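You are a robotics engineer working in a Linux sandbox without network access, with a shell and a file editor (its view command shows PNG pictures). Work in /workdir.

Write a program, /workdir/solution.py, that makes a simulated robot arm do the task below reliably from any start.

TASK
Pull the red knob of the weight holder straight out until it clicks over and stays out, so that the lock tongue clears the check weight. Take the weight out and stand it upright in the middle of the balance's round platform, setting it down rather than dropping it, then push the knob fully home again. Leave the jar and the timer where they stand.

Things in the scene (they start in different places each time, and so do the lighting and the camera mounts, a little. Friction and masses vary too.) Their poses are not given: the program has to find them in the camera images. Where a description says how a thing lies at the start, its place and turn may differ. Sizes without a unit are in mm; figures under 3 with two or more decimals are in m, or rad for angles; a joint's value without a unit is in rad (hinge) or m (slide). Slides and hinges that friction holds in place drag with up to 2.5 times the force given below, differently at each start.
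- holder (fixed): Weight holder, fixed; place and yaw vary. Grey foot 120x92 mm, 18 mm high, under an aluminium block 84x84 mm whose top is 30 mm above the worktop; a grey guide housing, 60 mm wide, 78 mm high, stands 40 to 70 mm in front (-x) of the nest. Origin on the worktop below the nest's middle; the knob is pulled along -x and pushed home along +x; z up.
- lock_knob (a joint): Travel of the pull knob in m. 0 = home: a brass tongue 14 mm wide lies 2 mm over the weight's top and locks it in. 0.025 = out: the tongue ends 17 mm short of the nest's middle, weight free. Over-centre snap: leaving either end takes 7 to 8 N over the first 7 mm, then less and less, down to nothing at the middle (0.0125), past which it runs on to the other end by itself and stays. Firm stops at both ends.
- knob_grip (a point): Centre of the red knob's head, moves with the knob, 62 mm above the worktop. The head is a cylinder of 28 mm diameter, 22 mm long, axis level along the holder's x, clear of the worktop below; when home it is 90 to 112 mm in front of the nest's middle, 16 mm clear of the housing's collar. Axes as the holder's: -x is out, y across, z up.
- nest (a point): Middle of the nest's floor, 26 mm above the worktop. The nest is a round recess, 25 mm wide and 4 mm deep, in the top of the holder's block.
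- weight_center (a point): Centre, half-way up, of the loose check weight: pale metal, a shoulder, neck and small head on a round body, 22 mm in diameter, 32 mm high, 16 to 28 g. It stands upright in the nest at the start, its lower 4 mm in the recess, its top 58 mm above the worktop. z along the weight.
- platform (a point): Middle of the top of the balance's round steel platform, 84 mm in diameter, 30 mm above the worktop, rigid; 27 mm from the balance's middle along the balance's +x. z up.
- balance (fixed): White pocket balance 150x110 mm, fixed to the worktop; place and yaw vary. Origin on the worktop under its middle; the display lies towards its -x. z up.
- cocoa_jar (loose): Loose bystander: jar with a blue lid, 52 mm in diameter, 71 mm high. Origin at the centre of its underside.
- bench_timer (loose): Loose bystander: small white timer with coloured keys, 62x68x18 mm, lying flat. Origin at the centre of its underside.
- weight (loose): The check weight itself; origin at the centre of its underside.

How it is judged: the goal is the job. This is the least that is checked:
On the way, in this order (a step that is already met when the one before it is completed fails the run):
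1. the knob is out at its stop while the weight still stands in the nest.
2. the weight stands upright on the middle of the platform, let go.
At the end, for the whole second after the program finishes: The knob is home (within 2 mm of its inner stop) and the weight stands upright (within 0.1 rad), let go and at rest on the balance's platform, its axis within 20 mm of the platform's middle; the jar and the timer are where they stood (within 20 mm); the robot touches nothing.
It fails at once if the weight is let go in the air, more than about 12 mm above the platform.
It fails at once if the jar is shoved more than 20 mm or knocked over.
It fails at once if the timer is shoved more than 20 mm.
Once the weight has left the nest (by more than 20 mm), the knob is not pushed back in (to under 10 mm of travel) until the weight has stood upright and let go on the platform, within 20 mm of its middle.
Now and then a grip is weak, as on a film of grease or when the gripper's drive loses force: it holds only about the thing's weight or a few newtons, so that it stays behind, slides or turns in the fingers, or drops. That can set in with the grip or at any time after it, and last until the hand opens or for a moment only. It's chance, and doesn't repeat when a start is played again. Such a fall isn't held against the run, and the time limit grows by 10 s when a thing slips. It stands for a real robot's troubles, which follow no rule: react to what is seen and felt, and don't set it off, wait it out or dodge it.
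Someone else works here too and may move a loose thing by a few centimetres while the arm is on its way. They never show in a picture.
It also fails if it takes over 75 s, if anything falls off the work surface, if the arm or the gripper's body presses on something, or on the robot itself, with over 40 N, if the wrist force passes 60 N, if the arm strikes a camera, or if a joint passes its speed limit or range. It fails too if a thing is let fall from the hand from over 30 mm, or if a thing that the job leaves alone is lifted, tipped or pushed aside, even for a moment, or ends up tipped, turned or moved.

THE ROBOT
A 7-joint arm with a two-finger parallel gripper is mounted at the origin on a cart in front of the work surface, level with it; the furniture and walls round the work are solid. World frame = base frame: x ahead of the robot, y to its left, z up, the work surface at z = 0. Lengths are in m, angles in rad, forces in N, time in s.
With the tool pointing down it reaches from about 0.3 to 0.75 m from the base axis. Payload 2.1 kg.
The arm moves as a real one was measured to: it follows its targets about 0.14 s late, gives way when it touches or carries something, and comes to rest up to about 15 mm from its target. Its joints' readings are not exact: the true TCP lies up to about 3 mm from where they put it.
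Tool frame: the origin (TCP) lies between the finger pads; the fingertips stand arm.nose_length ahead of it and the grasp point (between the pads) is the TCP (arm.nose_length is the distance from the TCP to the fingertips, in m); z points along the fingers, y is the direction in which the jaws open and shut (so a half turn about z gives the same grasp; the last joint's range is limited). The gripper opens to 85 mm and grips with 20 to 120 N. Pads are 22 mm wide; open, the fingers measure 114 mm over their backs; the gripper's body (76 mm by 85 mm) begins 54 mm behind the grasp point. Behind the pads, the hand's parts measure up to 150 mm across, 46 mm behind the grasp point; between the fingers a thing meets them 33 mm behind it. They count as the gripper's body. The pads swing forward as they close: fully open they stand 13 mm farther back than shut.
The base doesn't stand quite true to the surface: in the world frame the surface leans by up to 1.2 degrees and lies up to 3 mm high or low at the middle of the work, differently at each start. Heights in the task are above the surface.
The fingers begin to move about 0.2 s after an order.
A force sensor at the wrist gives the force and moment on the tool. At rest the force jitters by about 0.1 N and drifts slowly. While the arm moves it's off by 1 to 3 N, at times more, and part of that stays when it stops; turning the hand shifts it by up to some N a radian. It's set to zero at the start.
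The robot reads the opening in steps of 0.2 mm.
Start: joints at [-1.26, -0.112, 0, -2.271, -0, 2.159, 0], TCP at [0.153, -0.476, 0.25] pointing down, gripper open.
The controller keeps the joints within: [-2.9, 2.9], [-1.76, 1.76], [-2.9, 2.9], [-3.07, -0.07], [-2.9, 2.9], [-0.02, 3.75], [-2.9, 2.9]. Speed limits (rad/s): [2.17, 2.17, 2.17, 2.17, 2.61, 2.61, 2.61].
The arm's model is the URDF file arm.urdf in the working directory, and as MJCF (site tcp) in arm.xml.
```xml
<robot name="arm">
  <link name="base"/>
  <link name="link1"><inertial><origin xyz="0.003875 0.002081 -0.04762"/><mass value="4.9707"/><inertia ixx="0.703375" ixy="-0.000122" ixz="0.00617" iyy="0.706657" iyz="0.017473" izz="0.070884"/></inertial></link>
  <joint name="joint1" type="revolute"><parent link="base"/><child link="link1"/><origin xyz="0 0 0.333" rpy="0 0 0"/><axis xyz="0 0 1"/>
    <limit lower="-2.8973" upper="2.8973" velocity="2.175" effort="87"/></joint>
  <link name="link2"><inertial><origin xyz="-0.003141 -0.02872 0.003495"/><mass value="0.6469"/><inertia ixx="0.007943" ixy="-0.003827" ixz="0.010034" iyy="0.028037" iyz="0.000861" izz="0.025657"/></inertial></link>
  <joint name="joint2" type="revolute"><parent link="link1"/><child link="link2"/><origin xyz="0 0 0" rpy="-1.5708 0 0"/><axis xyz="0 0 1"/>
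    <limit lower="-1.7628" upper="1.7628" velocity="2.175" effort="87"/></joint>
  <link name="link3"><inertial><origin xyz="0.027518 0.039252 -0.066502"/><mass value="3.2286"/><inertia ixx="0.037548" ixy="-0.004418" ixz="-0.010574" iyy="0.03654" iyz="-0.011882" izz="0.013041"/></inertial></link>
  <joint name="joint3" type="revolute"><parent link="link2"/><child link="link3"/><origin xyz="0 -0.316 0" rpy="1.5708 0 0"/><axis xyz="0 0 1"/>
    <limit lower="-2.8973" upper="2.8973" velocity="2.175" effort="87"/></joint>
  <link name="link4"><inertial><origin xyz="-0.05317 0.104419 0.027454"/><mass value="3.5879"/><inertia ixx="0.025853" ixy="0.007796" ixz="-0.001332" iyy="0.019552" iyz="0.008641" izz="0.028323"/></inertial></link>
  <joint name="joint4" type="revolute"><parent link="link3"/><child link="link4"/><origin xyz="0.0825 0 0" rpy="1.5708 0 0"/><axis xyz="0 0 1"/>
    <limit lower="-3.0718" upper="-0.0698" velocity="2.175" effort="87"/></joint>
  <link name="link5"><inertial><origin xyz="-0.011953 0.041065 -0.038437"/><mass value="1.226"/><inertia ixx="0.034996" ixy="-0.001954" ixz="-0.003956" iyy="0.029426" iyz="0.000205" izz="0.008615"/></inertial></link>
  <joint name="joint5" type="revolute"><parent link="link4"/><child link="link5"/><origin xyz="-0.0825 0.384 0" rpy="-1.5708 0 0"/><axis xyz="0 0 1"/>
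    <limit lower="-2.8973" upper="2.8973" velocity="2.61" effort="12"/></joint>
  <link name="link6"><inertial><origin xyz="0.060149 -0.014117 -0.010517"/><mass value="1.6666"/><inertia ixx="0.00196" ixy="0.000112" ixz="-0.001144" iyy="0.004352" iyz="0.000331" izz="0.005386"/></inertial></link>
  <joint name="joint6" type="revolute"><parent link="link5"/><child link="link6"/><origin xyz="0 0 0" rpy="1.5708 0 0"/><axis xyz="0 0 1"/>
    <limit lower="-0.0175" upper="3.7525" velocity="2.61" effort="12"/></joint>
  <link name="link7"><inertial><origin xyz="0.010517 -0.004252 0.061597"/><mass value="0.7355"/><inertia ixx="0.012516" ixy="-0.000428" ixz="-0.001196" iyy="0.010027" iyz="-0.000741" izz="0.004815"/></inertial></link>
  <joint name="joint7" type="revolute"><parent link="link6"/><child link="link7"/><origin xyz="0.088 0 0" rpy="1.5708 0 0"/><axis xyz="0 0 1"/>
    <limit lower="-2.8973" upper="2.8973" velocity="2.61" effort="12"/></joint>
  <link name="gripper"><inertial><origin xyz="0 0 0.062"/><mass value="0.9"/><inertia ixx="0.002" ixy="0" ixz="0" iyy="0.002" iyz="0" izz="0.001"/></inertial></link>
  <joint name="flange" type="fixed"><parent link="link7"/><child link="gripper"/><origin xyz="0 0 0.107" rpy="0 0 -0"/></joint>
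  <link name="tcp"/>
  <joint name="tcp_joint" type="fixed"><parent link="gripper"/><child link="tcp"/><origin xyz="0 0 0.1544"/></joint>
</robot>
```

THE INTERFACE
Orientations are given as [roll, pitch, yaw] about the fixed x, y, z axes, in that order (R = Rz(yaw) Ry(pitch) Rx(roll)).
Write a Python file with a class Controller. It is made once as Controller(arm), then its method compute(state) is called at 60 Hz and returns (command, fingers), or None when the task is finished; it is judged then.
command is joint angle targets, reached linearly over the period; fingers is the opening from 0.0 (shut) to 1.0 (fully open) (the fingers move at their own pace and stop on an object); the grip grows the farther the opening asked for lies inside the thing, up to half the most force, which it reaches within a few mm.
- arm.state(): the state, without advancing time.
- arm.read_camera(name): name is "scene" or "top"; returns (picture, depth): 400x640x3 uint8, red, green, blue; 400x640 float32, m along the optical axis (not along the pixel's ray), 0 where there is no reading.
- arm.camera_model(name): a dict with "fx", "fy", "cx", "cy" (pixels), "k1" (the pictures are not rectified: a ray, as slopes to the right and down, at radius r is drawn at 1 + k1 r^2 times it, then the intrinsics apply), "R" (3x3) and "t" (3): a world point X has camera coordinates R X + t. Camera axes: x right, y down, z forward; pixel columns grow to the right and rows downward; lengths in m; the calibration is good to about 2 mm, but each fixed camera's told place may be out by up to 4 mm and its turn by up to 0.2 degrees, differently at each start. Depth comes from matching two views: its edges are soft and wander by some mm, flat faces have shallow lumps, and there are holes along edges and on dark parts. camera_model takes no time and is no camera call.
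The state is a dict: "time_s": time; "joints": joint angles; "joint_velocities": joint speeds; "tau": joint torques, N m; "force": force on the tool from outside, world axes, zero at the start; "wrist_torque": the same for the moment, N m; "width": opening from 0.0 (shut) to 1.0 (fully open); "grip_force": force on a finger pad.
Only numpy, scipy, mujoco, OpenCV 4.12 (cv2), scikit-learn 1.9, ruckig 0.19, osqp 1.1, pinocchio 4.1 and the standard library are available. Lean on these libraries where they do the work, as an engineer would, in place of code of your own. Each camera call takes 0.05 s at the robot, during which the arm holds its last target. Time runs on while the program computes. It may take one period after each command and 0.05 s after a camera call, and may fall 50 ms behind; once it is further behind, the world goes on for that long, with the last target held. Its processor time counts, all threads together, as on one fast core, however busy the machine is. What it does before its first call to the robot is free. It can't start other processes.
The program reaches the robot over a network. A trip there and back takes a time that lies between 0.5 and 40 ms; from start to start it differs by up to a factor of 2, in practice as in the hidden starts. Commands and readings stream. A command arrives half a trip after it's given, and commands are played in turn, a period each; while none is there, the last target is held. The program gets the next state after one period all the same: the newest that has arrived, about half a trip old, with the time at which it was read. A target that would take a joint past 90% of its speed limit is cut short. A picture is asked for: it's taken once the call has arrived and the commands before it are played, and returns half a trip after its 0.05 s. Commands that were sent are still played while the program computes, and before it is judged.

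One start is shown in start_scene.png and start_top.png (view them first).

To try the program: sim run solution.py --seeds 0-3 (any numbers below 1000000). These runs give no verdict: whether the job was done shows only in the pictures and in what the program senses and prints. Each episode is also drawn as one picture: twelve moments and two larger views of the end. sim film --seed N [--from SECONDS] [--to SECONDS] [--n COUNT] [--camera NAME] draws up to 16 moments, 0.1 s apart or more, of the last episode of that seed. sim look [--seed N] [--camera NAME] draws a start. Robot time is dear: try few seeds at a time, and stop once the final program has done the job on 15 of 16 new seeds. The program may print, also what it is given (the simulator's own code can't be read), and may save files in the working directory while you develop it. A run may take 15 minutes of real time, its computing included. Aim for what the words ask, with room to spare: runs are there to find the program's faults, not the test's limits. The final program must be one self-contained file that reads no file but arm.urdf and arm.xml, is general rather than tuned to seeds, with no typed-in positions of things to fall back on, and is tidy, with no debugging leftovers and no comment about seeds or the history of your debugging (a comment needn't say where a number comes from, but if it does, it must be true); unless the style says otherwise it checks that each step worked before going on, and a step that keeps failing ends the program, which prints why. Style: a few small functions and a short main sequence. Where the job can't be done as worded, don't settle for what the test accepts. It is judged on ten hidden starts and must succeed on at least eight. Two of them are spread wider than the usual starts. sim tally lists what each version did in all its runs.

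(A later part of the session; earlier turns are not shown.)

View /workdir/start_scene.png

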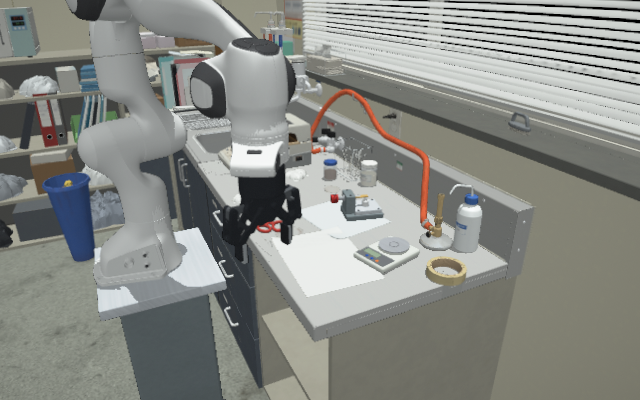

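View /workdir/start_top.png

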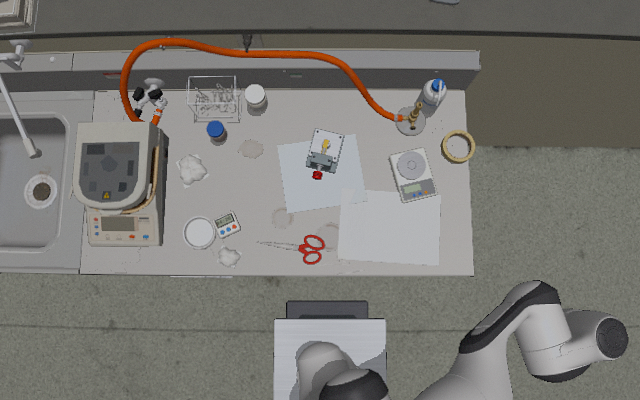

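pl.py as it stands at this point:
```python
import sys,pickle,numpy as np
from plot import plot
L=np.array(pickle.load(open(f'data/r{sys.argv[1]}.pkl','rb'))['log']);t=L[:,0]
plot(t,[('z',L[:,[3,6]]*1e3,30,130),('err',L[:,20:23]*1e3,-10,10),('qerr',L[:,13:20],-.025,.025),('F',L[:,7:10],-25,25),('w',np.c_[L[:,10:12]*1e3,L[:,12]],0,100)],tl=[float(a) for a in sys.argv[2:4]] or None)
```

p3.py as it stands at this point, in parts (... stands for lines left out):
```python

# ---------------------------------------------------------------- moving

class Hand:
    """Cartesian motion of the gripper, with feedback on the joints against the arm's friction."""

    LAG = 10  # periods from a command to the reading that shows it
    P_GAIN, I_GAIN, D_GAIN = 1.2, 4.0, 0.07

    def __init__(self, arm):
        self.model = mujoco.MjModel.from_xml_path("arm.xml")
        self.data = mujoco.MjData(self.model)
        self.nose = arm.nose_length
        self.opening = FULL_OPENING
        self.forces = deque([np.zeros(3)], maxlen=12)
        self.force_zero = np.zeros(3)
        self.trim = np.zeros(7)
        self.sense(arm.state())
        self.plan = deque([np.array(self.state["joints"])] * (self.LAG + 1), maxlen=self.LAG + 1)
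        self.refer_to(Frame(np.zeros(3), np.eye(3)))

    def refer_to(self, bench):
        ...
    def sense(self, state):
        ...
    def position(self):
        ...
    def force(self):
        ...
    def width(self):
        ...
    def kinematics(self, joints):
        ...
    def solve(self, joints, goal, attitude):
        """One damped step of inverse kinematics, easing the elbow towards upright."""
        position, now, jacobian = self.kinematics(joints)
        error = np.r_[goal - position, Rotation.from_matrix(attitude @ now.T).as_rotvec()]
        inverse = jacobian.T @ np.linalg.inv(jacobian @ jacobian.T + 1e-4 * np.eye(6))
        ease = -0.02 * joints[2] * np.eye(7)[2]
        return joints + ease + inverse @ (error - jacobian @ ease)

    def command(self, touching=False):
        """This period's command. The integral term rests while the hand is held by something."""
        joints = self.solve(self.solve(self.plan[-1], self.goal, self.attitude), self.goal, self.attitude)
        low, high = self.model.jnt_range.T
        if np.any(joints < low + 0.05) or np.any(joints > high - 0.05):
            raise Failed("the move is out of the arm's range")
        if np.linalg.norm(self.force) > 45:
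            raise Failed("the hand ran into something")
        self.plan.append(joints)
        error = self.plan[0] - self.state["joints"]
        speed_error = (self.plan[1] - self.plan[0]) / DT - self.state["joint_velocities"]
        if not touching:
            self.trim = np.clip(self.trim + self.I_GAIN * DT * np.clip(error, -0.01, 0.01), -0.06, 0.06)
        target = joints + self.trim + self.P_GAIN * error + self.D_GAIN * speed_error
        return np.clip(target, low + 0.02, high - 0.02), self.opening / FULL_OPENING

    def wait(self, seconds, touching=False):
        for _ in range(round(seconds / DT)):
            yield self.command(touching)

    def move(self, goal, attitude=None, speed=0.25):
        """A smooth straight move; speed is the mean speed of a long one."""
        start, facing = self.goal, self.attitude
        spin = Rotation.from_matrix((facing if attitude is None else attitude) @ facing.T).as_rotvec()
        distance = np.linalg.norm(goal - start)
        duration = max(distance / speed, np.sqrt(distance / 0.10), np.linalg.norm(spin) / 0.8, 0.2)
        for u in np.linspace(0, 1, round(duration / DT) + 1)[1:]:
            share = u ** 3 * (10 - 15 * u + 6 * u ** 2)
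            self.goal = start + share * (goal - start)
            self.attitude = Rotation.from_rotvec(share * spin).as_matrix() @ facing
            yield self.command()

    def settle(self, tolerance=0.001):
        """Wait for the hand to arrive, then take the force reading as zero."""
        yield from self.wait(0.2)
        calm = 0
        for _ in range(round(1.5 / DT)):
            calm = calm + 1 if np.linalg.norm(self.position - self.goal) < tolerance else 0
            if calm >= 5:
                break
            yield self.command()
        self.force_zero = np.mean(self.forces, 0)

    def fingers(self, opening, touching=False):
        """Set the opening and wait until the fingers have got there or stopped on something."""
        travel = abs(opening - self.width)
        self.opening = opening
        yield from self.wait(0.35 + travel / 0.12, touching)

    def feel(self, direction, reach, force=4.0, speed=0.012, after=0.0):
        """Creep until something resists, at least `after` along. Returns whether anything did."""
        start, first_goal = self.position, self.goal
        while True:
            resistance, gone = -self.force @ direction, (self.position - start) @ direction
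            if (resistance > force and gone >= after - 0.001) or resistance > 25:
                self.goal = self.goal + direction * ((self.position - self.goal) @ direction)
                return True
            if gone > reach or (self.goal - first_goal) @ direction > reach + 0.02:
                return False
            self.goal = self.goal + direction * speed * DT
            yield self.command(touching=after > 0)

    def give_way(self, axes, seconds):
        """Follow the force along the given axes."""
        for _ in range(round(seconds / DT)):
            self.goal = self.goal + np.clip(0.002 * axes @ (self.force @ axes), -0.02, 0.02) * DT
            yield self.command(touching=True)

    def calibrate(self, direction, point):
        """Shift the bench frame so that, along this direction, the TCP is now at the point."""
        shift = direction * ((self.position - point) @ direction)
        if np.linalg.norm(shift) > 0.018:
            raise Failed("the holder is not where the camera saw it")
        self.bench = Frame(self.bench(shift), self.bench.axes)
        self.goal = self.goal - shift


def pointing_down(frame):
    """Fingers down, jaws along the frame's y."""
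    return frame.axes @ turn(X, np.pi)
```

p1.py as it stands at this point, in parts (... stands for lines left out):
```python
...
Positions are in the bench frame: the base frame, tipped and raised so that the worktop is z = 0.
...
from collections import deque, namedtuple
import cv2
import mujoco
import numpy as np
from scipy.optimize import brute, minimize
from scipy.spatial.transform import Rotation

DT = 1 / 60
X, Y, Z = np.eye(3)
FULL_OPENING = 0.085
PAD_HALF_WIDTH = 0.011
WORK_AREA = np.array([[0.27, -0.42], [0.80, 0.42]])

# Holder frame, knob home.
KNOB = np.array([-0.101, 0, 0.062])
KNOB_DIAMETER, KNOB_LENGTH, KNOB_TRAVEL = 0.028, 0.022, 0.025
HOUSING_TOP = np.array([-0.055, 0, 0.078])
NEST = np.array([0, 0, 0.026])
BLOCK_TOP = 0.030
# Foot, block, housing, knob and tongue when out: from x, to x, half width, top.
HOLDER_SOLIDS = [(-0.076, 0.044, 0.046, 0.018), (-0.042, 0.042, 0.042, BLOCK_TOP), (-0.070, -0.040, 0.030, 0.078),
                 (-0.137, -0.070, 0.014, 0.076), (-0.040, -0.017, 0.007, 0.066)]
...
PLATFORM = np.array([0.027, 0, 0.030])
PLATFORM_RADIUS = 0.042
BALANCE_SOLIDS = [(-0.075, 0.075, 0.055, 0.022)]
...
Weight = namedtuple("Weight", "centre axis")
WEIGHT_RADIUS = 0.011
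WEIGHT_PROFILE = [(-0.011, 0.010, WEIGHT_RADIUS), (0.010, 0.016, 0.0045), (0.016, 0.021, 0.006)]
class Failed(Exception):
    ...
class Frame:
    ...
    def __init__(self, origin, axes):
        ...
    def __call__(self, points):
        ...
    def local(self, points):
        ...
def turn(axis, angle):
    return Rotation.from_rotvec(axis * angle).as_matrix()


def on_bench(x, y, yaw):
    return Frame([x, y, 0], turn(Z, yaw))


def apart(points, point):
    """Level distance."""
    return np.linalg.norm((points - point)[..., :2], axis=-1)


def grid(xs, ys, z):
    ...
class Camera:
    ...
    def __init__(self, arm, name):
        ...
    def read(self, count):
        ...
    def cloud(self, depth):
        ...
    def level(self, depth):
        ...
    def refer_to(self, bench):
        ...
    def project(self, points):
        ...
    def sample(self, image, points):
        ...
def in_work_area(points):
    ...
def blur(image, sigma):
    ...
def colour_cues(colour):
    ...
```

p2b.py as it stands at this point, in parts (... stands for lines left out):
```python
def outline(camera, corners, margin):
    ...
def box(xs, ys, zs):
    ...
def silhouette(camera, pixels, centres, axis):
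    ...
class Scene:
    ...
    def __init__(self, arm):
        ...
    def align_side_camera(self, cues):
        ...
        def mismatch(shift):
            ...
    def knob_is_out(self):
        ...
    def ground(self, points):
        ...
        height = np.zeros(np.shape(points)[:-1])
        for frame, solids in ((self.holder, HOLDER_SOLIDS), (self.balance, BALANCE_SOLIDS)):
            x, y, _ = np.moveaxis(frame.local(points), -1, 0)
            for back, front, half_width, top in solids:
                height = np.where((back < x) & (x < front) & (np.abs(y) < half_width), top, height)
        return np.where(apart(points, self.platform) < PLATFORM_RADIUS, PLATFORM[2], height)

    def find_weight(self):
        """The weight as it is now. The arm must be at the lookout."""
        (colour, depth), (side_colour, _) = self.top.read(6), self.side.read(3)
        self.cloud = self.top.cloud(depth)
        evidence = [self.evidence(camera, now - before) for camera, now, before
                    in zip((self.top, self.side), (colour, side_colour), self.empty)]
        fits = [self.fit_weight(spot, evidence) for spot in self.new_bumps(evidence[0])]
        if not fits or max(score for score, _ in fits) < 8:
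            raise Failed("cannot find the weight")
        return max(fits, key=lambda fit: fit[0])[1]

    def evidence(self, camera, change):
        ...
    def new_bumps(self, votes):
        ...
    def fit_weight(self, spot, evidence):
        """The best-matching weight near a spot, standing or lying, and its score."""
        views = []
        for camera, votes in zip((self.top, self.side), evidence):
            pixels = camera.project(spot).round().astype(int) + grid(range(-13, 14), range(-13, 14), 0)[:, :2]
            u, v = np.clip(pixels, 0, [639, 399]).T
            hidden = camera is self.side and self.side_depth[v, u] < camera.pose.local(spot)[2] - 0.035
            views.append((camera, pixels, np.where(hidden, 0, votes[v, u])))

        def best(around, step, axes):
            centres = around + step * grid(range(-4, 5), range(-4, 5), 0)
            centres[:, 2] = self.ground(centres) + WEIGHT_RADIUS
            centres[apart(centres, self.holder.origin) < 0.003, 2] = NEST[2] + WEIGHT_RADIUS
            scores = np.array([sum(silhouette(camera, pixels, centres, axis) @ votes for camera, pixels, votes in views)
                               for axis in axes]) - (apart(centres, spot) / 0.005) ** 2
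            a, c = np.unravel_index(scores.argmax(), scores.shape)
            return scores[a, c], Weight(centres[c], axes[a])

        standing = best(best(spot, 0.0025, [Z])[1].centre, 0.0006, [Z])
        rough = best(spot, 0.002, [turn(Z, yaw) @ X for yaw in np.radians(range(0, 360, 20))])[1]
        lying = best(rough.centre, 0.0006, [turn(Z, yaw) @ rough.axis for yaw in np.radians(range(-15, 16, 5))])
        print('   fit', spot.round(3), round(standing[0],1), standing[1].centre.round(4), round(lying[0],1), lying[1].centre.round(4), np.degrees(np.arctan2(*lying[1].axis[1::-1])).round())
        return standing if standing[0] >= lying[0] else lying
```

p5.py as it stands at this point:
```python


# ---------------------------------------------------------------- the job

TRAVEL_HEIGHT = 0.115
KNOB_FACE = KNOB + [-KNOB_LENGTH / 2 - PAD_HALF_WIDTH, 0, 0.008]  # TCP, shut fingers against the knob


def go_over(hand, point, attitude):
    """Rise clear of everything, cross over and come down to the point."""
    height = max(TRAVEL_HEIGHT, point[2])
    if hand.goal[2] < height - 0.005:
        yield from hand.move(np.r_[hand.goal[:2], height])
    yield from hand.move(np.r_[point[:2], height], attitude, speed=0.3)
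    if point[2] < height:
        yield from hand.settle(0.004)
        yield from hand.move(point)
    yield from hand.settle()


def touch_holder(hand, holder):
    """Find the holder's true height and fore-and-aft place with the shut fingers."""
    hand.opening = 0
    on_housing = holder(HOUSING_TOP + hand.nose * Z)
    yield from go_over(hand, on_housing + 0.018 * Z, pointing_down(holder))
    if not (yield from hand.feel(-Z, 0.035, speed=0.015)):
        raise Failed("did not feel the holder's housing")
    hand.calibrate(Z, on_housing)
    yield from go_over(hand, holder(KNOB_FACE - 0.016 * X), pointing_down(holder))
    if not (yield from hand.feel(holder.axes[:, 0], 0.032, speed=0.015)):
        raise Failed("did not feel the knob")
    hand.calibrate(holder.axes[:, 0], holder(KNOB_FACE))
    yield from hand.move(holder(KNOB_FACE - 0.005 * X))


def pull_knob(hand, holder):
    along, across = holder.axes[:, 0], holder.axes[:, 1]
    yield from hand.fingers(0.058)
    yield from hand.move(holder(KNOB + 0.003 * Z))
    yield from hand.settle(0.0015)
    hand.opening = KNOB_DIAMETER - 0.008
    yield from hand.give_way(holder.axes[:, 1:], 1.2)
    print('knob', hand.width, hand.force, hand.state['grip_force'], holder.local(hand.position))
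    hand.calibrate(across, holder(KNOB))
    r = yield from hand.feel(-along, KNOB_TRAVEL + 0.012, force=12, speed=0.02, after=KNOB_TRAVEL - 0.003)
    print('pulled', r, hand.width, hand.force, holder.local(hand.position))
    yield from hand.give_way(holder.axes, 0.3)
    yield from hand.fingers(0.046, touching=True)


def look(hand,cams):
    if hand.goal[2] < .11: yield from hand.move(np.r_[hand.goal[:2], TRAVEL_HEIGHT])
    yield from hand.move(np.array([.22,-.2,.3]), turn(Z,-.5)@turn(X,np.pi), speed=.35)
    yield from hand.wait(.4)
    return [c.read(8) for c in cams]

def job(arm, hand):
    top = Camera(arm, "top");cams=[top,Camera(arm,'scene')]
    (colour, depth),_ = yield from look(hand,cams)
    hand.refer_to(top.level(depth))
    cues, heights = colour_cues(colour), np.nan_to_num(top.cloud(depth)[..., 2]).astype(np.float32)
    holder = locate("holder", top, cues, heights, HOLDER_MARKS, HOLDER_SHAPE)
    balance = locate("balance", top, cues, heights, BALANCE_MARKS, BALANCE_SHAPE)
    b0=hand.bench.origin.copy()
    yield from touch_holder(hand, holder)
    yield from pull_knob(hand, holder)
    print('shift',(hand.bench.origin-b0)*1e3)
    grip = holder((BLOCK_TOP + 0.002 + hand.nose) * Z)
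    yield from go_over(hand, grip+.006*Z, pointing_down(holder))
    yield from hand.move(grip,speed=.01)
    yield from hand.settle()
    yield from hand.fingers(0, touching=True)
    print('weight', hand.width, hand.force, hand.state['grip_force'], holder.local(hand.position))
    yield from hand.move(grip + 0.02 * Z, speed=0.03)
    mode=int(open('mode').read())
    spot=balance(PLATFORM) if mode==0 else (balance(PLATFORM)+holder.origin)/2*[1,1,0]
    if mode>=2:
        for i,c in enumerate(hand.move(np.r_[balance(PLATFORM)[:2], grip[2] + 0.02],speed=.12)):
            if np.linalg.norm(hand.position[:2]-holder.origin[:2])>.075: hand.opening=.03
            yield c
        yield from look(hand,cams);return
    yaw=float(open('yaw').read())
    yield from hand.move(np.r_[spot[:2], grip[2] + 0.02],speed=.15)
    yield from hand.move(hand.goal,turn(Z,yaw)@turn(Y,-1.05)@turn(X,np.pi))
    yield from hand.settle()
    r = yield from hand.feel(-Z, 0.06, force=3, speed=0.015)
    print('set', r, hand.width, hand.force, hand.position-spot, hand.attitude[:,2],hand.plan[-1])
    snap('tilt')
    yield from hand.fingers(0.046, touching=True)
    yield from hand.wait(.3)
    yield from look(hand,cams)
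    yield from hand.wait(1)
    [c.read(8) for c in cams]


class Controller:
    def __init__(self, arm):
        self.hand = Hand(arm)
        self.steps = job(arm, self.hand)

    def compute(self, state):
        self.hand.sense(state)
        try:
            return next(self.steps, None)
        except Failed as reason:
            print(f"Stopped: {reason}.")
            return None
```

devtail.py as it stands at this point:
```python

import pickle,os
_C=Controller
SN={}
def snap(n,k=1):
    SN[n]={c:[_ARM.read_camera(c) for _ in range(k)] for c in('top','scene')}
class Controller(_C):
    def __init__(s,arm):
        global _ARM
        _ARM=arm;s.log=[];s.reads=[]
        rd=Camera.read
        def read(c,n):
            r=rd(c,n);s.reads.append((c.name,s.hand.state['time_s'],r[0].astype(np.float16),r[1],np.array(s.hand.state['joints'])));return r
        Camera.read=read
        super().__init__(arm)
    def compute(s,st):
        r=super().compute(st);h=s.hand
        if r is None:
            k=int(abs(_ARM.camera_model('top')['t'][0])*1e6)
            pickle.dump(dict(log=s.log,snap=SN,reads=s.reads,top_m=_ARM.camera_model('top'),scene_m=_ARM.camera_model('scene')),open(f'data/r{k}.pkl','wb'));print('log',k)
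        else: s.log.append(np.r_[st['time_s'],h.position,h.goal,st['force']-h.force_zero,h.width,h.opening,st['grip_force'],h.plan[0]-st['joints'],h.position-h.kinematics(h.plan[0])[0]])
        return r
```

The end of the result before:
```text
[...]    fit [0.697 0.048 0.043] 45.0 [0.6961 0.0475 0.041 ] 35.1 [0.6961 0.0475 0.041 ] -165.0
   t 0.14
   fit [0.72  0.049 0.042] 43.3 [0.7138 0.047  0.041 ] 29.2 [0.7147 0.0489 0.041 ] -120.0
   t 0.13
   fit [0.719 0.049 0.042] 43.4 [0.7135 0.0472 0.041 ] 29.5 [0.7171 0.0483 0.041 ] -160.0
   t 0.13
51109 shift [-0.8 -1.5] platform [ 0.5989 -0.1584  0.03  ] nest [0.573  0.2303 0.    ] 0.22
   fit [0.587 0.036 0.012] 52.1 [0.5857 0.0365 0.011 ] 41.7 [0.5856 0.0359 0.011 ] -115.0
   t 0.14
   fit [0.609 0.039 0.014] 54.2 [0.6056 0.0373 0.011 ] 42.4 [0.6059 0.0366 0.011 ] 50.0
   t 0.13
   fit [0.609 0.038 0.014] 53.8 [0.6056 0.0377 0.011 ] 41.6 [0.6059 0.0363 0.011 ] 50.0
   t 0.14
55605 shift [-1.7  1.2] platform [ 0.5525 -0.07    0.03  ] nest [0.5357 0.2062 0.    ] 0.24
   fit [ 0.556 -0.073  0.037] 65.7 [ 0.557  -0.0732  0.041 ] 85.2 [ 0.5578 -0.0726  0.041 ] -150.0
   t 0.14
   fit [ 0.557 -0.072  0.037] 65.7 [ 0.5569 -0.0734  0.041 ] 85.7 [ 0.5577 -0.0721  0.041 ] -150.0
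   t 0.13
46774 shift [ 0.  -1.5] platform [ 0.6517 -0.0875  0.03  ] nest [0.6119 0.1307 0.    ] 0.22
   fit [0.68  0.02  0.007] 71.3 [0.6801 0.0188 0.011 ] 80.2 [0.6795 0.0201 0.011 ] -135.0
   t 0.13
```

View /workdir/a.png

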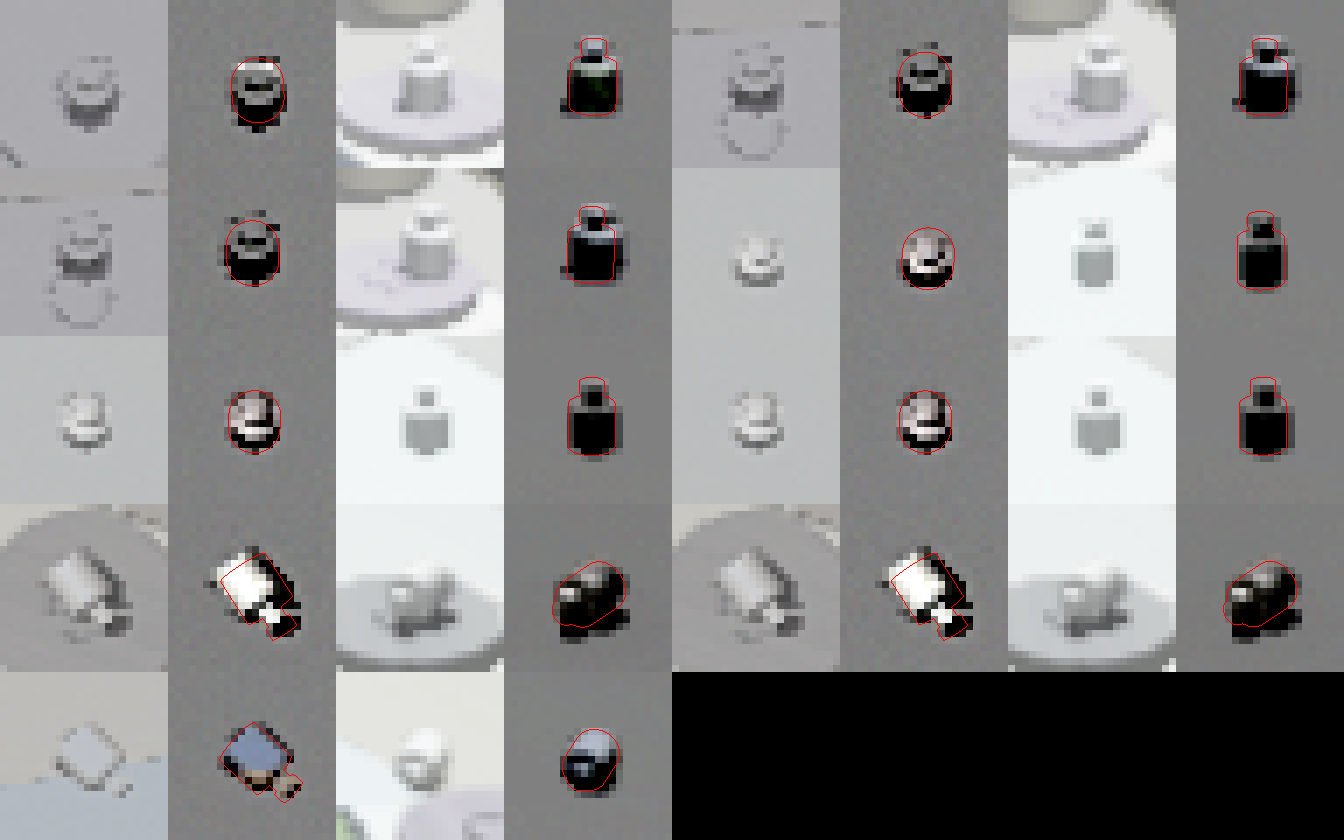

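```bash
cd /workdir; python3 - <<'E'
s=open('p3.py').read()
a=s.index("    def command(");
s=s[:a]+'''    def command(self, touching=False):
        """This period's command. The integral term rests while the hand is held by something."""
        if np.linalg.norm(self.force) > 40:
            raise Failed("the hand ran into something")
        joints = self.solve(self.plan[-1], self.goal, self.attitude)
        self.plan.append(joints)
        error = self.plan[0] - self.state["joints"]
        speed_error = (self.plan[1] - self.plan[0]) / DT - self.state["joint_velocities"]
        if not touching:
            self.trim = np.clip(self.trim + self.I_GAIN * DT * np.clip(error, -0.015, 0.015), -0.06, 0.06)
        target = joints + self.trim + self.P_GAIN * error + self.D_GAIN * speed_error
        return np.clip(target, *self.limits), self.opening / FULL_OPENING

    def wait(self, seconds, touching=False):
        for _ in range(round(seconds / DT)):
            yield self.command(touching)

    def move(self, goal, attitude=None, speed=0.4):
        """A smooth straight move, at no more than this mean speed and slow enough for every joint."""
        start, facing = self.goal, self.attitude
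        spin = Rotation.from_matrix((facing if attitude is None else attitude) @ facing.T).as_rotvec()

        def pose(u):
            share = u ** 3 * (10 - 15 * u + 6 * u ** 2)
            return start + share * (goal - start), turn(spin, share) @ facing

        rehearsal = [self.plan[-1]]
        for u in np.linspace(0, 1, 17)[1:]:
            rehearsal.append(self.solve(rehearsal[-1], *pose(u)))
        distance = np.linalg.norm(goal - start)
        duration = max(distance / speed, np.sqrt(distance / 0.12), 0.2,
                       16 * np.abs(np.diff(rehearsal, axis=0)).max() / self.JOINT_SPEED)
        for u in np.linspace(0, 1, round(duration / DT) + 1)[1:]:
            self.goal, self.attitude = pose(u)
            yield self.command()

    def settle(self, tolerance):
        """Give the hand time to arrive, then take the force reading as zero."""
        yield from self.wait(0.25)
        yield from until(self.wait(1.5), lambda: np.linalg.norm(self.position - self.goal) < tolerance)
        self.force_zero = np.mean(self.forces, 0)

    def fingers(self, opening, touching=False):
        """Set the opening and wait until the fingers have got there or stopped on something."""
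        travel = abs(opening - self.width)
        self.opening = opening
        yield from self.wait(0.3 + travel / 0.12, touching)

    def feel(self, direction, reach, speed, force=4.0, after=0.0, early_force=25.0, held=False):
        """Creep until something resists; returns whether anything did.

        For the first stretch, `after` long, only `early_force` counts. A held hand gives way sideways.
        """
        start = self.position
        for _ in range(round((reach + 0.02) / speed / DT)):
            resistance, gone = -self.force @ direction, (self.position - start) @ direction
            if resistance > (early_force if after and gone < after else force):
                self.goal = self.goal + direction * ((self.position - self.goal) @ direction)
                return True
            if gone > reach:
                break
            self.goal = self.goal + direction * speed * DT
            yield self.give_way(np.eye(3) - np.outer(direction, direction)) if held else self.command()
        return False

    def give_way(self, projection):
        """This period's command, following the projected force."""
        self.goal = self.goal + np.clip(0.003 * projection @ self.force, -0.02, 0.02) * DT
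        return self.command(touching=True)

    def calibrate(self, direction, point):
        """Shift the bench frame so that, along this direction, the TCP is now at the point."""
        shift = direction * ((self.position - point) @ direction)
        if np.linalg.norm(shift) > 0.018:
            raise Failed("the holder is not where the camera saw it")
        self.bench = Frame(self.bench(shift), self.bench.axes)
        self.goal = self.goal - shift


def until(steps, condition):
    """Run the steps, breaking off when the condition holds; returns whether it did."""
    for command in steps:
        yield command
        if condition():
            return True
    return False


def pointing_down(yaw):
    """Fingers down, the tool's x at this yaw, jaws across it."""
    return turn(Z, yaw) @ turn(X, np.pi)


def rise(hand):
    if hand.goal[2] < TRAVEL_HEIGHT - 0.005:
        yield from hand.move(np.r_[hand.goal[:2], TRAVEL_HEIGHT])


def go_over(hand, point, attitude):
    """Rise clear of everything and cross to above the point."""
    yield from rise(hand)
    yield from hand.move(np.r_[point[:2], TRAVEL_HEIGHT], attitude)
    yield from hand.settle(0.004)


def descend(hand, point, tolerance, speed=0.4):
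    """Come down to the point; returns False, backed off, if something is in the way."""
    if (yield from until(hand.move(point, speed=speed), lambda: hand.force[2] > 8)):
        yield from hand.move(hand.position + 0.01 * Z)
        return False
    yield from hand.settle(tolerance)
    return True


def go_to_lookout(hand):
    yield from rise(hand)
    yield from hand.move(hand.bench.local(LOOKOUT), hand.bench.axes.T @ pointing_down(bearing(LOOKOUT)))
    yield from hand.wait(0.3)
'''
s=s.replace('''        """One damped step of inverse kinematics, easing the elbow towards upright."""
        position, now, jacobian = self.kinematics(joints)
        error = np.r_[goal - position, Rotation.from_matrix(attitude @ now.T).as_rotvec()]
        inverse = jacobian.T @ np.linalg.inv(jacobian @ jacobian.T + 1e-4 * np.eye(6))
        ease = -0.02 * joints[2] * np.eye(7)[2]
        return joints + ease + inverse @ (error - jacobian @ ease)
''','''        """Inverse kinematics from joints close by, easing the elbow towards upright."""
        for _ in range(2):
            position, now, jacobian = self.kinematics(joints)
            error = np.r_[goal - position, Rotation.from_matrix(attitude @ now.T).as_rotvec()]
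            inverse = jacobian.T @ np.linalg.inv(jacobian @ jacobian.T + 1e-4 * np.eye(6))
            ease = -0.02 * joints[2] * np.eye(7)[2]
            joints = joints + ease + inverse @ (error - jacobian @ ease)
        if np.any(joints != np.clip(joints, *self.limits)):
            raise Failed("a move is out of the arm's range")
        return joints
''')
s=s.replace("1.2, 4.0, 0.07\n","1.2, 5.0, 0.07\n    JOINT_SPEED = 1.5\n").replace("        self.nose = arm","        self.limits = self.model.jnt_range.T + [[0.05], [-0.05]]\n        self.nose = arm")
s=s.replace("maxlen=12","maxlen=8")
open('p3.py','w').write(s)

s=open('p1.py').read()
s=s.replace('''WORK_AREA = np.array([[0.27, -0.42], [0.80, 0.42]])
''','''WORK_AREA = np.array([[0.27, -0.42], [0.80, 0.42]])
LOOKOUT = np.array([0.22, -0.20, 0.30])  # base frame; here the arm hides the work from neither camera
TRAVEL_HEIGHT = 0.115  # of the TCP; the fingertips clear the holder and the jar
TRIES = 3
''')
s=s.replace('''def apart(''','''def bearing(vector):
    return np.arctan2(vector[1], vector[0])


def wrap(angle, period=2 * np.pi):
    return (angle + period / 2) % period - period / 2


def apart(''')
open('p1.py','w').write(s)
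s=open('p2b.py').read()
s=''.join(l for l in s.splitlines(True) if "print('   fit'" not in l)
s=s.replace('''    def find_weight(self):''','''    def obstacles(self, weight):
        """Points on top of whatever stands round the weight."""
        offsets = np.arange(-0.09, 0.09, 0.003)
        known = weight.centre + grid(offsets, offsets, 0)
        known[:, 2] = self.ground(known)
        seen = self.cloud[(apart(self.cloud, weight.centre) < 0.09) & (self.cloud[..., 2] > 0.012)]
        on_fixture = self.ground(seen[:, None] + grid((-0.012, 0.012), (-0.012, 0.012), 0)).any(1)
        return np.r_[known, seen[~on_fixture & (apart(seen, weight.centre) > 0.028)]]

    def find_weight(self):''')
open('p2b.py','w').write(s)
E
cat > p5.py <<'E'


# ---------------------------------------------------------------- the knob

KNOB_FACE = KNOB + [-KNOB_LENGTH / 2 - PAD_HALF_WIDTH, 0, 0.008]  # the TCP, shut fingers against the knob


def reach_holder(hand, holder, point):
    """Bring the TCP down to a point of the holder frame, jaws across the knob's axis."""
    yield from go_over(hand, holder(point), pointing_down(bearing(holder.axes[:, 0])))
    if not (yield from descend(hand, holder(point), 0.003)):
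        raise Failed("something is in the way at the holder")


def touch_holder(hand, holder):
    """Feel the housing's top and the knob's end, and correct the bench frame by them."""
    along, on_housing = holder.axes[:, 0], holder(HOUSING_TOP + hand.nose * Z)
    hand.opening = 0
    yield from go_over(hand, on_housing, pointing_down(bearing(along)))
    if not (yield from hand.feel(-Z, 0.035, speed=0.02)):
        raise Failed("did not feel the holder's housing")
    hand.calibrate(Z, on_housing)
    yield from reach_holder(hand, holder, KNOB_FACE - 0.016 * X)
    if not (yield from hand.feel(along, 0.032, speed=0.02)):
        raise Failed("did not feel the knob")
    hand.calibrate(along, holder(KNOB_FACE))
    yield from hand.move(holder(KNOB_FACE - 0.004 * X))


def pull_knob(hand, scene):
    """Pull the knob out. Gripping it also centres the hand, which corrects the bench frame sideways."""
    holder, grip = scene.holder, KNOB + 0.003 * Z
    along, across, _ = holder.axes.T
    yield from hand.fingers(KNOB_DIAMETER + 0.030)
    yield from hand.move(holder(grip))
    yield from hand.settle(0.002)

    def lost():
        return hand.width < KNOB_DIAMETER - 0.005

    for _ in range(TRIES):
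        hand.opening = KNOB_DIAMETER - 0.008
        for _ in range(round(0.9 / DT)):
            yield hand.give_way(np.eye(3) - np.outer(along, along))
        if not lost():
            hand.calibrate(across, holder(KNOB))
            yield from until(hand.feel(-along, KNOB_TRAVEL + 0.008, speed=0.025, force=7,
                                       after=KNOB_TRAVEL - 0.002, held=True), lost)
        yield from hand.fingers(WEIGHT_OPENING, touching=True)
        yield from rise(hand)
        yield from hand.wait(0.1)
        if scene.knob_is_out():
            return
        print("The knob did not come out; gripping it again.")
        yield from reach_holder(hand, holder, grip)
    raise Failed("the knob will not stay out")


def push_knob(hand, scene):
    """Push the knob to its inner stop with the shut fingers, and leave it."""
    holder, run_up = scene.holder, KNOB_TRAVEL + 0.007
    hand.opening = 0
    for _ in range(TRIES):
        yield from reach_holder(hand, holder, KNOB_FACE - run_up * X)
        stopped = yield from hand.feel(holder.axes[:, 0], run_up + 0.008, speed=0.025, force=5, after=run_up - 0.003)
        short = KNOB_FACE[0] - holder.local(hand.position)[0]
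        yield from hand.move(holder(KNOB_FACE - 0.010 * X))
        yield from rise(hand)
        yield from hand.wait(0.3)
        if stopped and short < 0.003 and not scene.knob_is_out():
            return
        print("The knob is not home; pushing again.")
    raise Failed("the knob will not go home")


# ---------------------------------------------------------------- the weight

WEIGHT_OPENING = 0.048
SIDEWAYS = np.radians(100)  # from straight ahead; leaning this way keeps the wrist well within its range


def stands(weight):
    return weight.axis[2] > 0.5


def hand_underside(points):
    """Height of the half-open hand above its fingertips, over points of the tool frame."""
    x, y, _ = np.abs(points).T
    return np.select([(x < 0.013) & (y > 0.010) & (y < 0.040), (x < 0.020) & (y < 0.075), (x < 0.038) & (y < 0.045)],
                     [0, 0.040, 0.070], np.inf)


def grasp_from_above(scene, weight, nose):
    """The tool frame that reaches lowest on the weight without touching what is round it."""
    floor, obstacles = weight.centre[2] - WEIGHT_RADIUS, scene.obstacles(weight)
    if stands(weight):
        first = bearing(scene.holder.axes[:, 0])
        options = [(weight.centre, first + turned) for turned in np.radians([0, 30, -30, 60, -60, 90])]
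    else:
        first = bearing(weight.axis)
        options = [(weight.centre, first), (weight.centre + 0.005 * weight.axis, first + np.pi / 2)]
    grasps = []
    for shift in (0, 0.005, -0.005):
        for middle, yaw in options:
            attitude = pointing_down(bearing(middle) + wrap(yaw - bearing(middle), np.pi))
            tool = Frame(middle + shift * attitude[:, 0], attitude)
            tips = max(floor + 0.004, (obstacles[:, 2] - hand_underside(tool.local(obstacles))).max() + 0.002)
            tool.origin[2] = tips + nose
            grasps.append((round(tips - floor, 3), tool))
    height, tool = min(grasps, key=lambda grasp: grasp[0])
    if height > (0.016 if stands(weight) else 0.009):
        raise Failed("there is no room for the fingers round the weight")
    return tool


def grasp_leaning(weight, nose):
    """The tool frame leaning 45 degrees over a lying weight's head, the pads' corners just off the ground."""
    attitude = turn(Z, bearing(-weight.axis)) @ turn(Y, -np.pi / 4) @ turn(X, np.pi)
    corner = weight.centre + 0.006 * weight.axis + (0.0025 - WEIGHT_RADIUS) * Z
    return Frame(corner + PAD_HALF_WIDTH * attitude[:, 0] - nose * attitude[:, 2], attitude)


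def plan_transfer(scene, weight, nose):
    """How to grasp the weight, and the rotation to give it on its way to the platform.

    A lying weight is first laid on the platform, where there is room, with its head to one side.
    From there it is gripped by a hand that leans one way and stood up by leaning the other way.
    """
    if stands(weight):
        return grasp_from_above(scene, weight, nose), np.eye(3)
    ahead = bearing(scene.platform)
    head = wrap(bearing(weight.axis) - ahead)
    side = np.copysign(SIDEWAYS, head)
    if apart(weight.centre, scene.platform) < 0.02 and abs(side - head) < 0.3:
        swing = turn(np.cross(weight.axis, Z), np.pi / 2)
        return grasp_leaning(weight, nose), turn(Z, wrap(np.pi - side - head)) @ swing
    tool = grasp_from_above(scene, weight, nose)
    yaw = wrap(bearing(tool.axes[:, 0]) - ahead)
    turned = min(wrap(side - head), wrap(-side - head), key=lambda angle: abs(angle) + abs(yaw + angle))
    return tool, turn(Z, turned)


def pick(hand, tool):
    """Close the fingers on the weight; returns whether they hold it firmly."""
    hand.opening = WEIGHT_OPENING
    yield from go_over(hand, tool.origin, tool.axes)
    if not ((yield from descend(hand, tool.origin + 0.008 * Z, 0.003))
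            and (yield from descend(hand, tool.origin, 0.0013, speed=0.02))):
        return False
    for _ in range(2):
        yield from hand.fingers(0, touching=True)
        if hand.width > 0.015 and hand.state["grip_force"] > 20:
            return True
        print("The grip on the weight is not firm; letting go.")
        yield from hand.fingers(WEIGHT_OPENING, touching=True)
    return False


def route(holder, start, goal):
    """Waypoints at the goal's height round the holder's housing and knob, or else over them."""
    def clear(a, b):
        x, y, _ = holder.local(np.linspace(a, b, 50)).T
        return not np.any((-0.17 < x) & (x < -0.008) & (np.abs(y) < 0.07))

    lifted = np.r_[start[:2], goal[2]]
    beside = holder([0.005, np.copysign(0.075, holder.local(goal)[1]), goal[2]])
    for points in ([lifted, goal], [lifted, beside, goal]):
        if all(map(clear, points, points[1:])):
            return points
    over = (HOUSING_TOP[2] - PLATFORM[2]) * Z
    return [lifted + over, goal + over, goal]


def carry(hand, holder, goal, attitude):
    lifted, *onward = route(holder, hand.goal, goal)
    yield from hand.move(lifted, speed=0.05)
    yield from hand.wait(0.25)
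    for point in onward:
        yield from hand.move(point, attitude if point is onward[-1] else None, speed=0.15)
    yield from hand.settle(0.003)


def transfer(hand, scene, weight):
    """Take the weight to the middle of the platform and set it down, or give up if it is lost."""
    tool, rotation = plan_transfer(scene, weight, hand.nose)
    if not (yield from pick(hand, tool)):
        return
    resting = scene.platform + WEIGHT_RADIUS * Z + rotation @ (tool.origin - weight.centre)
    for clearance in (0.016, 0.036, 0.046):  # higher each time the weight slides down between the pads
        held = hand.width
        if not (yield from until(carry(hand, scene.holder, resting + clearance * Z, rotation @ tool.axes),
                                 lambda: hand.width < held - 0.004)):
            break
        print("The weight slipped.")
        yield from hand.wait(0.3)
        if hand.width < 0.003:
            return
    if not (yield from hand.feel(-Z, clearance + 0.008, speed=0.012, force=3, after=clearance - 0.005, early_force=7)):
        if hand.width > 0.003:
            raise Failed("did not feel the platform under the weight")
    yield from hand.fingers(WEIGHT_OPENING, touching=True)


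def place_weight(hand, scene):
    """Move the weight and look, until it is seen standing on the middle of the platform."""
    weight = Weight(scene.holder(NEST + WEIGHT_RADIUS * Z), Z)
    for _ in range(2 * TRIES):
        yield from transfer(hand, scene, weight)
        yield from go_to_lookout(hand)
        weight = scene.find_weight()
        off = apart(weight.centre, scene.platform)
        print(f"The weight {'stands' if stands(weight) else 'lies'} {off * 1000:.0f} mm from the platform's middle.")
        if stands(weight) and off < 0.010:
            return
    raise Failed("could not stand the weight on the platform")


# ---------------------------------------------------------------- the job

def job(arm, hand):
    yield from go_to_lookout(hand)
    scene = Scene(arm)
    hand.refer_to(scene.bench)
    yield from touch_holder(hand, scene.holder)
    yield from pull_knob(hand, scene)
    yield from place_weight(hand, scene)
    yield from push_knob(hand, scene)
    print("Done: the weight is on the balance and the knob is home.")


class Controller:
    def __init__(self, arm):
        self.hand = Hand(arm)
        self.steps = job(arm, self.hand)

    def compute(self, state):
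        self.hand.sense(state)
        try:
            return next(self.steps, None)
        except Failed as reason:
            print(f"Stopped: {reason}.")
            return None
E
cat > devtail.py <<'E'

import pickle,os,builtins,json
_C=Controller
FAULT=json.load(open('fault.json'))
def print(*a): builtins.print(f"[{_H.state['time_s']:.1f}]",*a)
def _wrap(name):
    f=globals()[name]
    def g(*a,**k):
        global PHASE
        PHASE=name;CNT[name]=CNT.get(name,0)+1
        r=yield from f(*a,**k)
        PHASE=None
        if name!='carry':print('  end',name,r if r is not None else '',f'w={_H.width*1e3:.1f}')
        return r
    globals()[name]=g
PHASE=None;CNT={}
for n in('touch_holder','pull_knob','pick','carry','transfer'):_wrap(n)
_feel=Hand.feel
def feel(s,d,reach,*a,**k):
    p=s.position;r=yield from _feel(s,d,reach,*a,**k);print('    feel',r,round((s.position-p)@d*1e3,1),(s.position*1e3).round(1),s.force.round(1));return r
Hand.feel=feel
_fw=Scene.find_weight
def fw(s):
    global _S
    w=_fw(s);print('    weight',(w.centre*1e3).round(1),np.degrees(bearing(w.axis)).round(),'platform',(s.platform*1e3).round(1),'holder',(s.holder.origin*1e3).round(),np.degrees(bearing(s.holder.axes[:,0])).round(),'shift',((_H.bench.origin-s.bench.origin)*1e3).round(1));return w
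Scene.find_weight=fw
class Controller(_C):
    def __init__(s,arm):
        global _ARM,_H
        _ARM=arm;s.log=[];s.reads=[];s.p0=None;s.fired=0
        rd=Camera.read
        def read(c,n):
            r=rd(c,n)
            if n>1:s.reads.append((c.name,s.hand.state['time_s'],r[0],r[1]))
            return r
        Camera.read=read
        super().__init__(arm);_H=s.hand
    def compute(s,st):
        r=super().compute(st);h=s.hand
        if r is None:
            k=int(abs(_ARM.camera_model('top')['t'][0])*1e6)
            pickle.dump(dict(log=s.log,reads=s.reads,top_m=_ARM.camera_model('top'),scene_m=_ARM.camera_model('scene')),open(f'data/r{k}.pkl','wb'));print('log',k)
            return r
        s.log.append(np.r_[st['time_s'],h.position,h.goal,st['force']-h.force_zero,h.width,h.opening,st['grip_force'],h.plan[0]-st['joints'],h.position-h.kinematics(h.plan[0])[0]])
        if 'drop' in FAULT and PHASE=='carry' and CNT['carry']==1:
            if s.p0 is None:s.p0=h.position
            if np.linalg.norm(h.position-s.p0)>=FAULT['drop'] and s.fired<FAULT.get('n',8): s.fired+=1;r=(r[0],FAULT.get('w',.028)/.085)
        if 'knob' in FAULT and PHASE=='pull_knob' and h.opening<.022 and h.opening>0 and s.fired<150: s.fired+=1;r=(r[0],FAULT['knob']/.085)
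        return r
E
cat > b.sh <<'E'
cat p1.py p2.py p2b.py p3.py p5.py > solution.py; cp solution.py pp.py; cat solution.py devtail.py > dev.py
E
sh b.sh; echo '{}' > fault.json; sim run dev.py --seeds 0,3,7;  python3 pl.py $(ls -t data | head -1 | tr -dc 0-9)
```

View /workdir/a.png

```text
seed 0: ran (35.01 s, 0.29 s of it while the program computed)
  peaks (forces smoothed over 0.04 s; joint_speed as a share of its limit): {'wrist_N': 11.5, 'joint_speed': 0.65}
  printed:
    [6.2]     feel True 13.1 [518.7 218.7  98.9] [-3.6 -1.5  8.5]
    [9.6]     feel True 13.0 [451.  205.2  71. ] [-4.4 -1.9  4.2]
    [9.8]   end touch_holder  w=-0.0
    [13.5]     feel True 25.2 [449.3 204.6  64.3] [  9.4   1.8 -11.8]
    [14.8]   end pull_knob  w=48.0
    [18.4]   end pick True w=18.6
    [23.6]     feel True 14.5 [ 598.7 -157.8   56.5] [-0.4  0.2  4.2]
    [24.1]   end transfer  w=48.0
    [27.0]     weight [ 598.9 -157.7   41. ] 0.0 platform [ 598.4 -157.8   30. ] holder [573. 230.   0.] 12.0 shift [-1.8  0.1  1.9]
    [27.0] The weight stands 0 mm from the platform's middle.
    [32.4]     feel True 29.3 [452.6 205.5  72. ] [-6.7 -2.1  9. ]
    [33.6] Done: the weight is on the balance and the knob is home.
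    [33.6] log 51109
seed 3: ran (33.68 s, 0.34 s of it while the program computed)
  peaks (forces smoothed over 0.04 s; joint_speed as a share of its limit): {'wrist_N': 13.29, 'joint_speed': 0.63}
  printed:
    [5.7]     feel True 18.9 [ 481.1 -285.6   94.5] [-2.3  1.9  8.1]
    [9.1]     feel True 16.3 [ 414.  -286.5   70.5] [-5.2 -1.   3.9]
    [9.3]   end touch_holder  w=-0.0
    [13.1]     feel True 25.2 [ 410.5 -286.7   64.2] [ 10.2   2.4 -10.1]
    [14.3]   end pull_knob  w=48.0
    [18.0]   end pick True w=18.8
    [23.0]     feel True 19.5 [694.6  12.3  50.9] [-0.5  0.   5.5]
    [23.5]   end transfer  w=48.0
    [26.7]     weight [692.5  12.6  41. ] 0.0 platform [694.2  12.3  30. ] holder [ 536. -284.    0.] 1.0 shift [ 0.9  1.9 -2.5]
    [26.7] The weight stands 2 mm from the platform's middle.
    [31.1]     feel True 31.4 [ 413.2 -285.4   71.5] [-6.  -1.7  6.8]
    [32.3] Done: the weight is on the balance and the knob is home.
    [32.3] log 48519
seed 7: ran (32.42 s, 0.29 s of it while the program computed)
  peaks (forces smoothed over 0.04 s; joint_speed as a share of its limit): {'wrist_N': 13.63, 'joint_speed': 0.61}
  printed:
    [5.5]     feel True 12.2 [517.7 -36.4 100.3] [-4.4  0.5  8.9]
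    [9.0]     feel True 14.2 [449.3 -40.6  70.7] [-4.6 -0.7  4. ]
    [9.2]   end touch_holder  w=0.0
    [12.9]     feel True 25.2 [446.6 -40.2  64.7] [  7.6   2.2 -12.4]
    [14.1]   end pull_knob  w=48.0
    [17.8]   end pick True w=18.6
    [21.5]     feel True 14.1 [628.7 169.   55.9] [-0.8 -0.3  3.7]
    [22.1]   end transfer  w=48.0
    [25.3]     weight [628.1 167.5  41. ] 0.0 platform [628.4 169.   30. ] holder [573. -33.   0.] 3.0 shift [-0.5 -1.6  3.2]
    [25.3] The weight stands 1 mm from the platform's middle.
    [29.9]     feel True 30.8 [449.7 -39.6  71. ] [-6.  -1.4  6.8]
    [31.1] Done: the weight is on the balance and the knob is home.
    [31.1] log 25317
seed 0 drawn, picture: /workdir/pics/film_19_0.png
seed 3 drawn, picture: /workdir/pics/film_19_3.png
seed 7 drawn, picture: /workdir/pics/film_19_7.png
3 run
```

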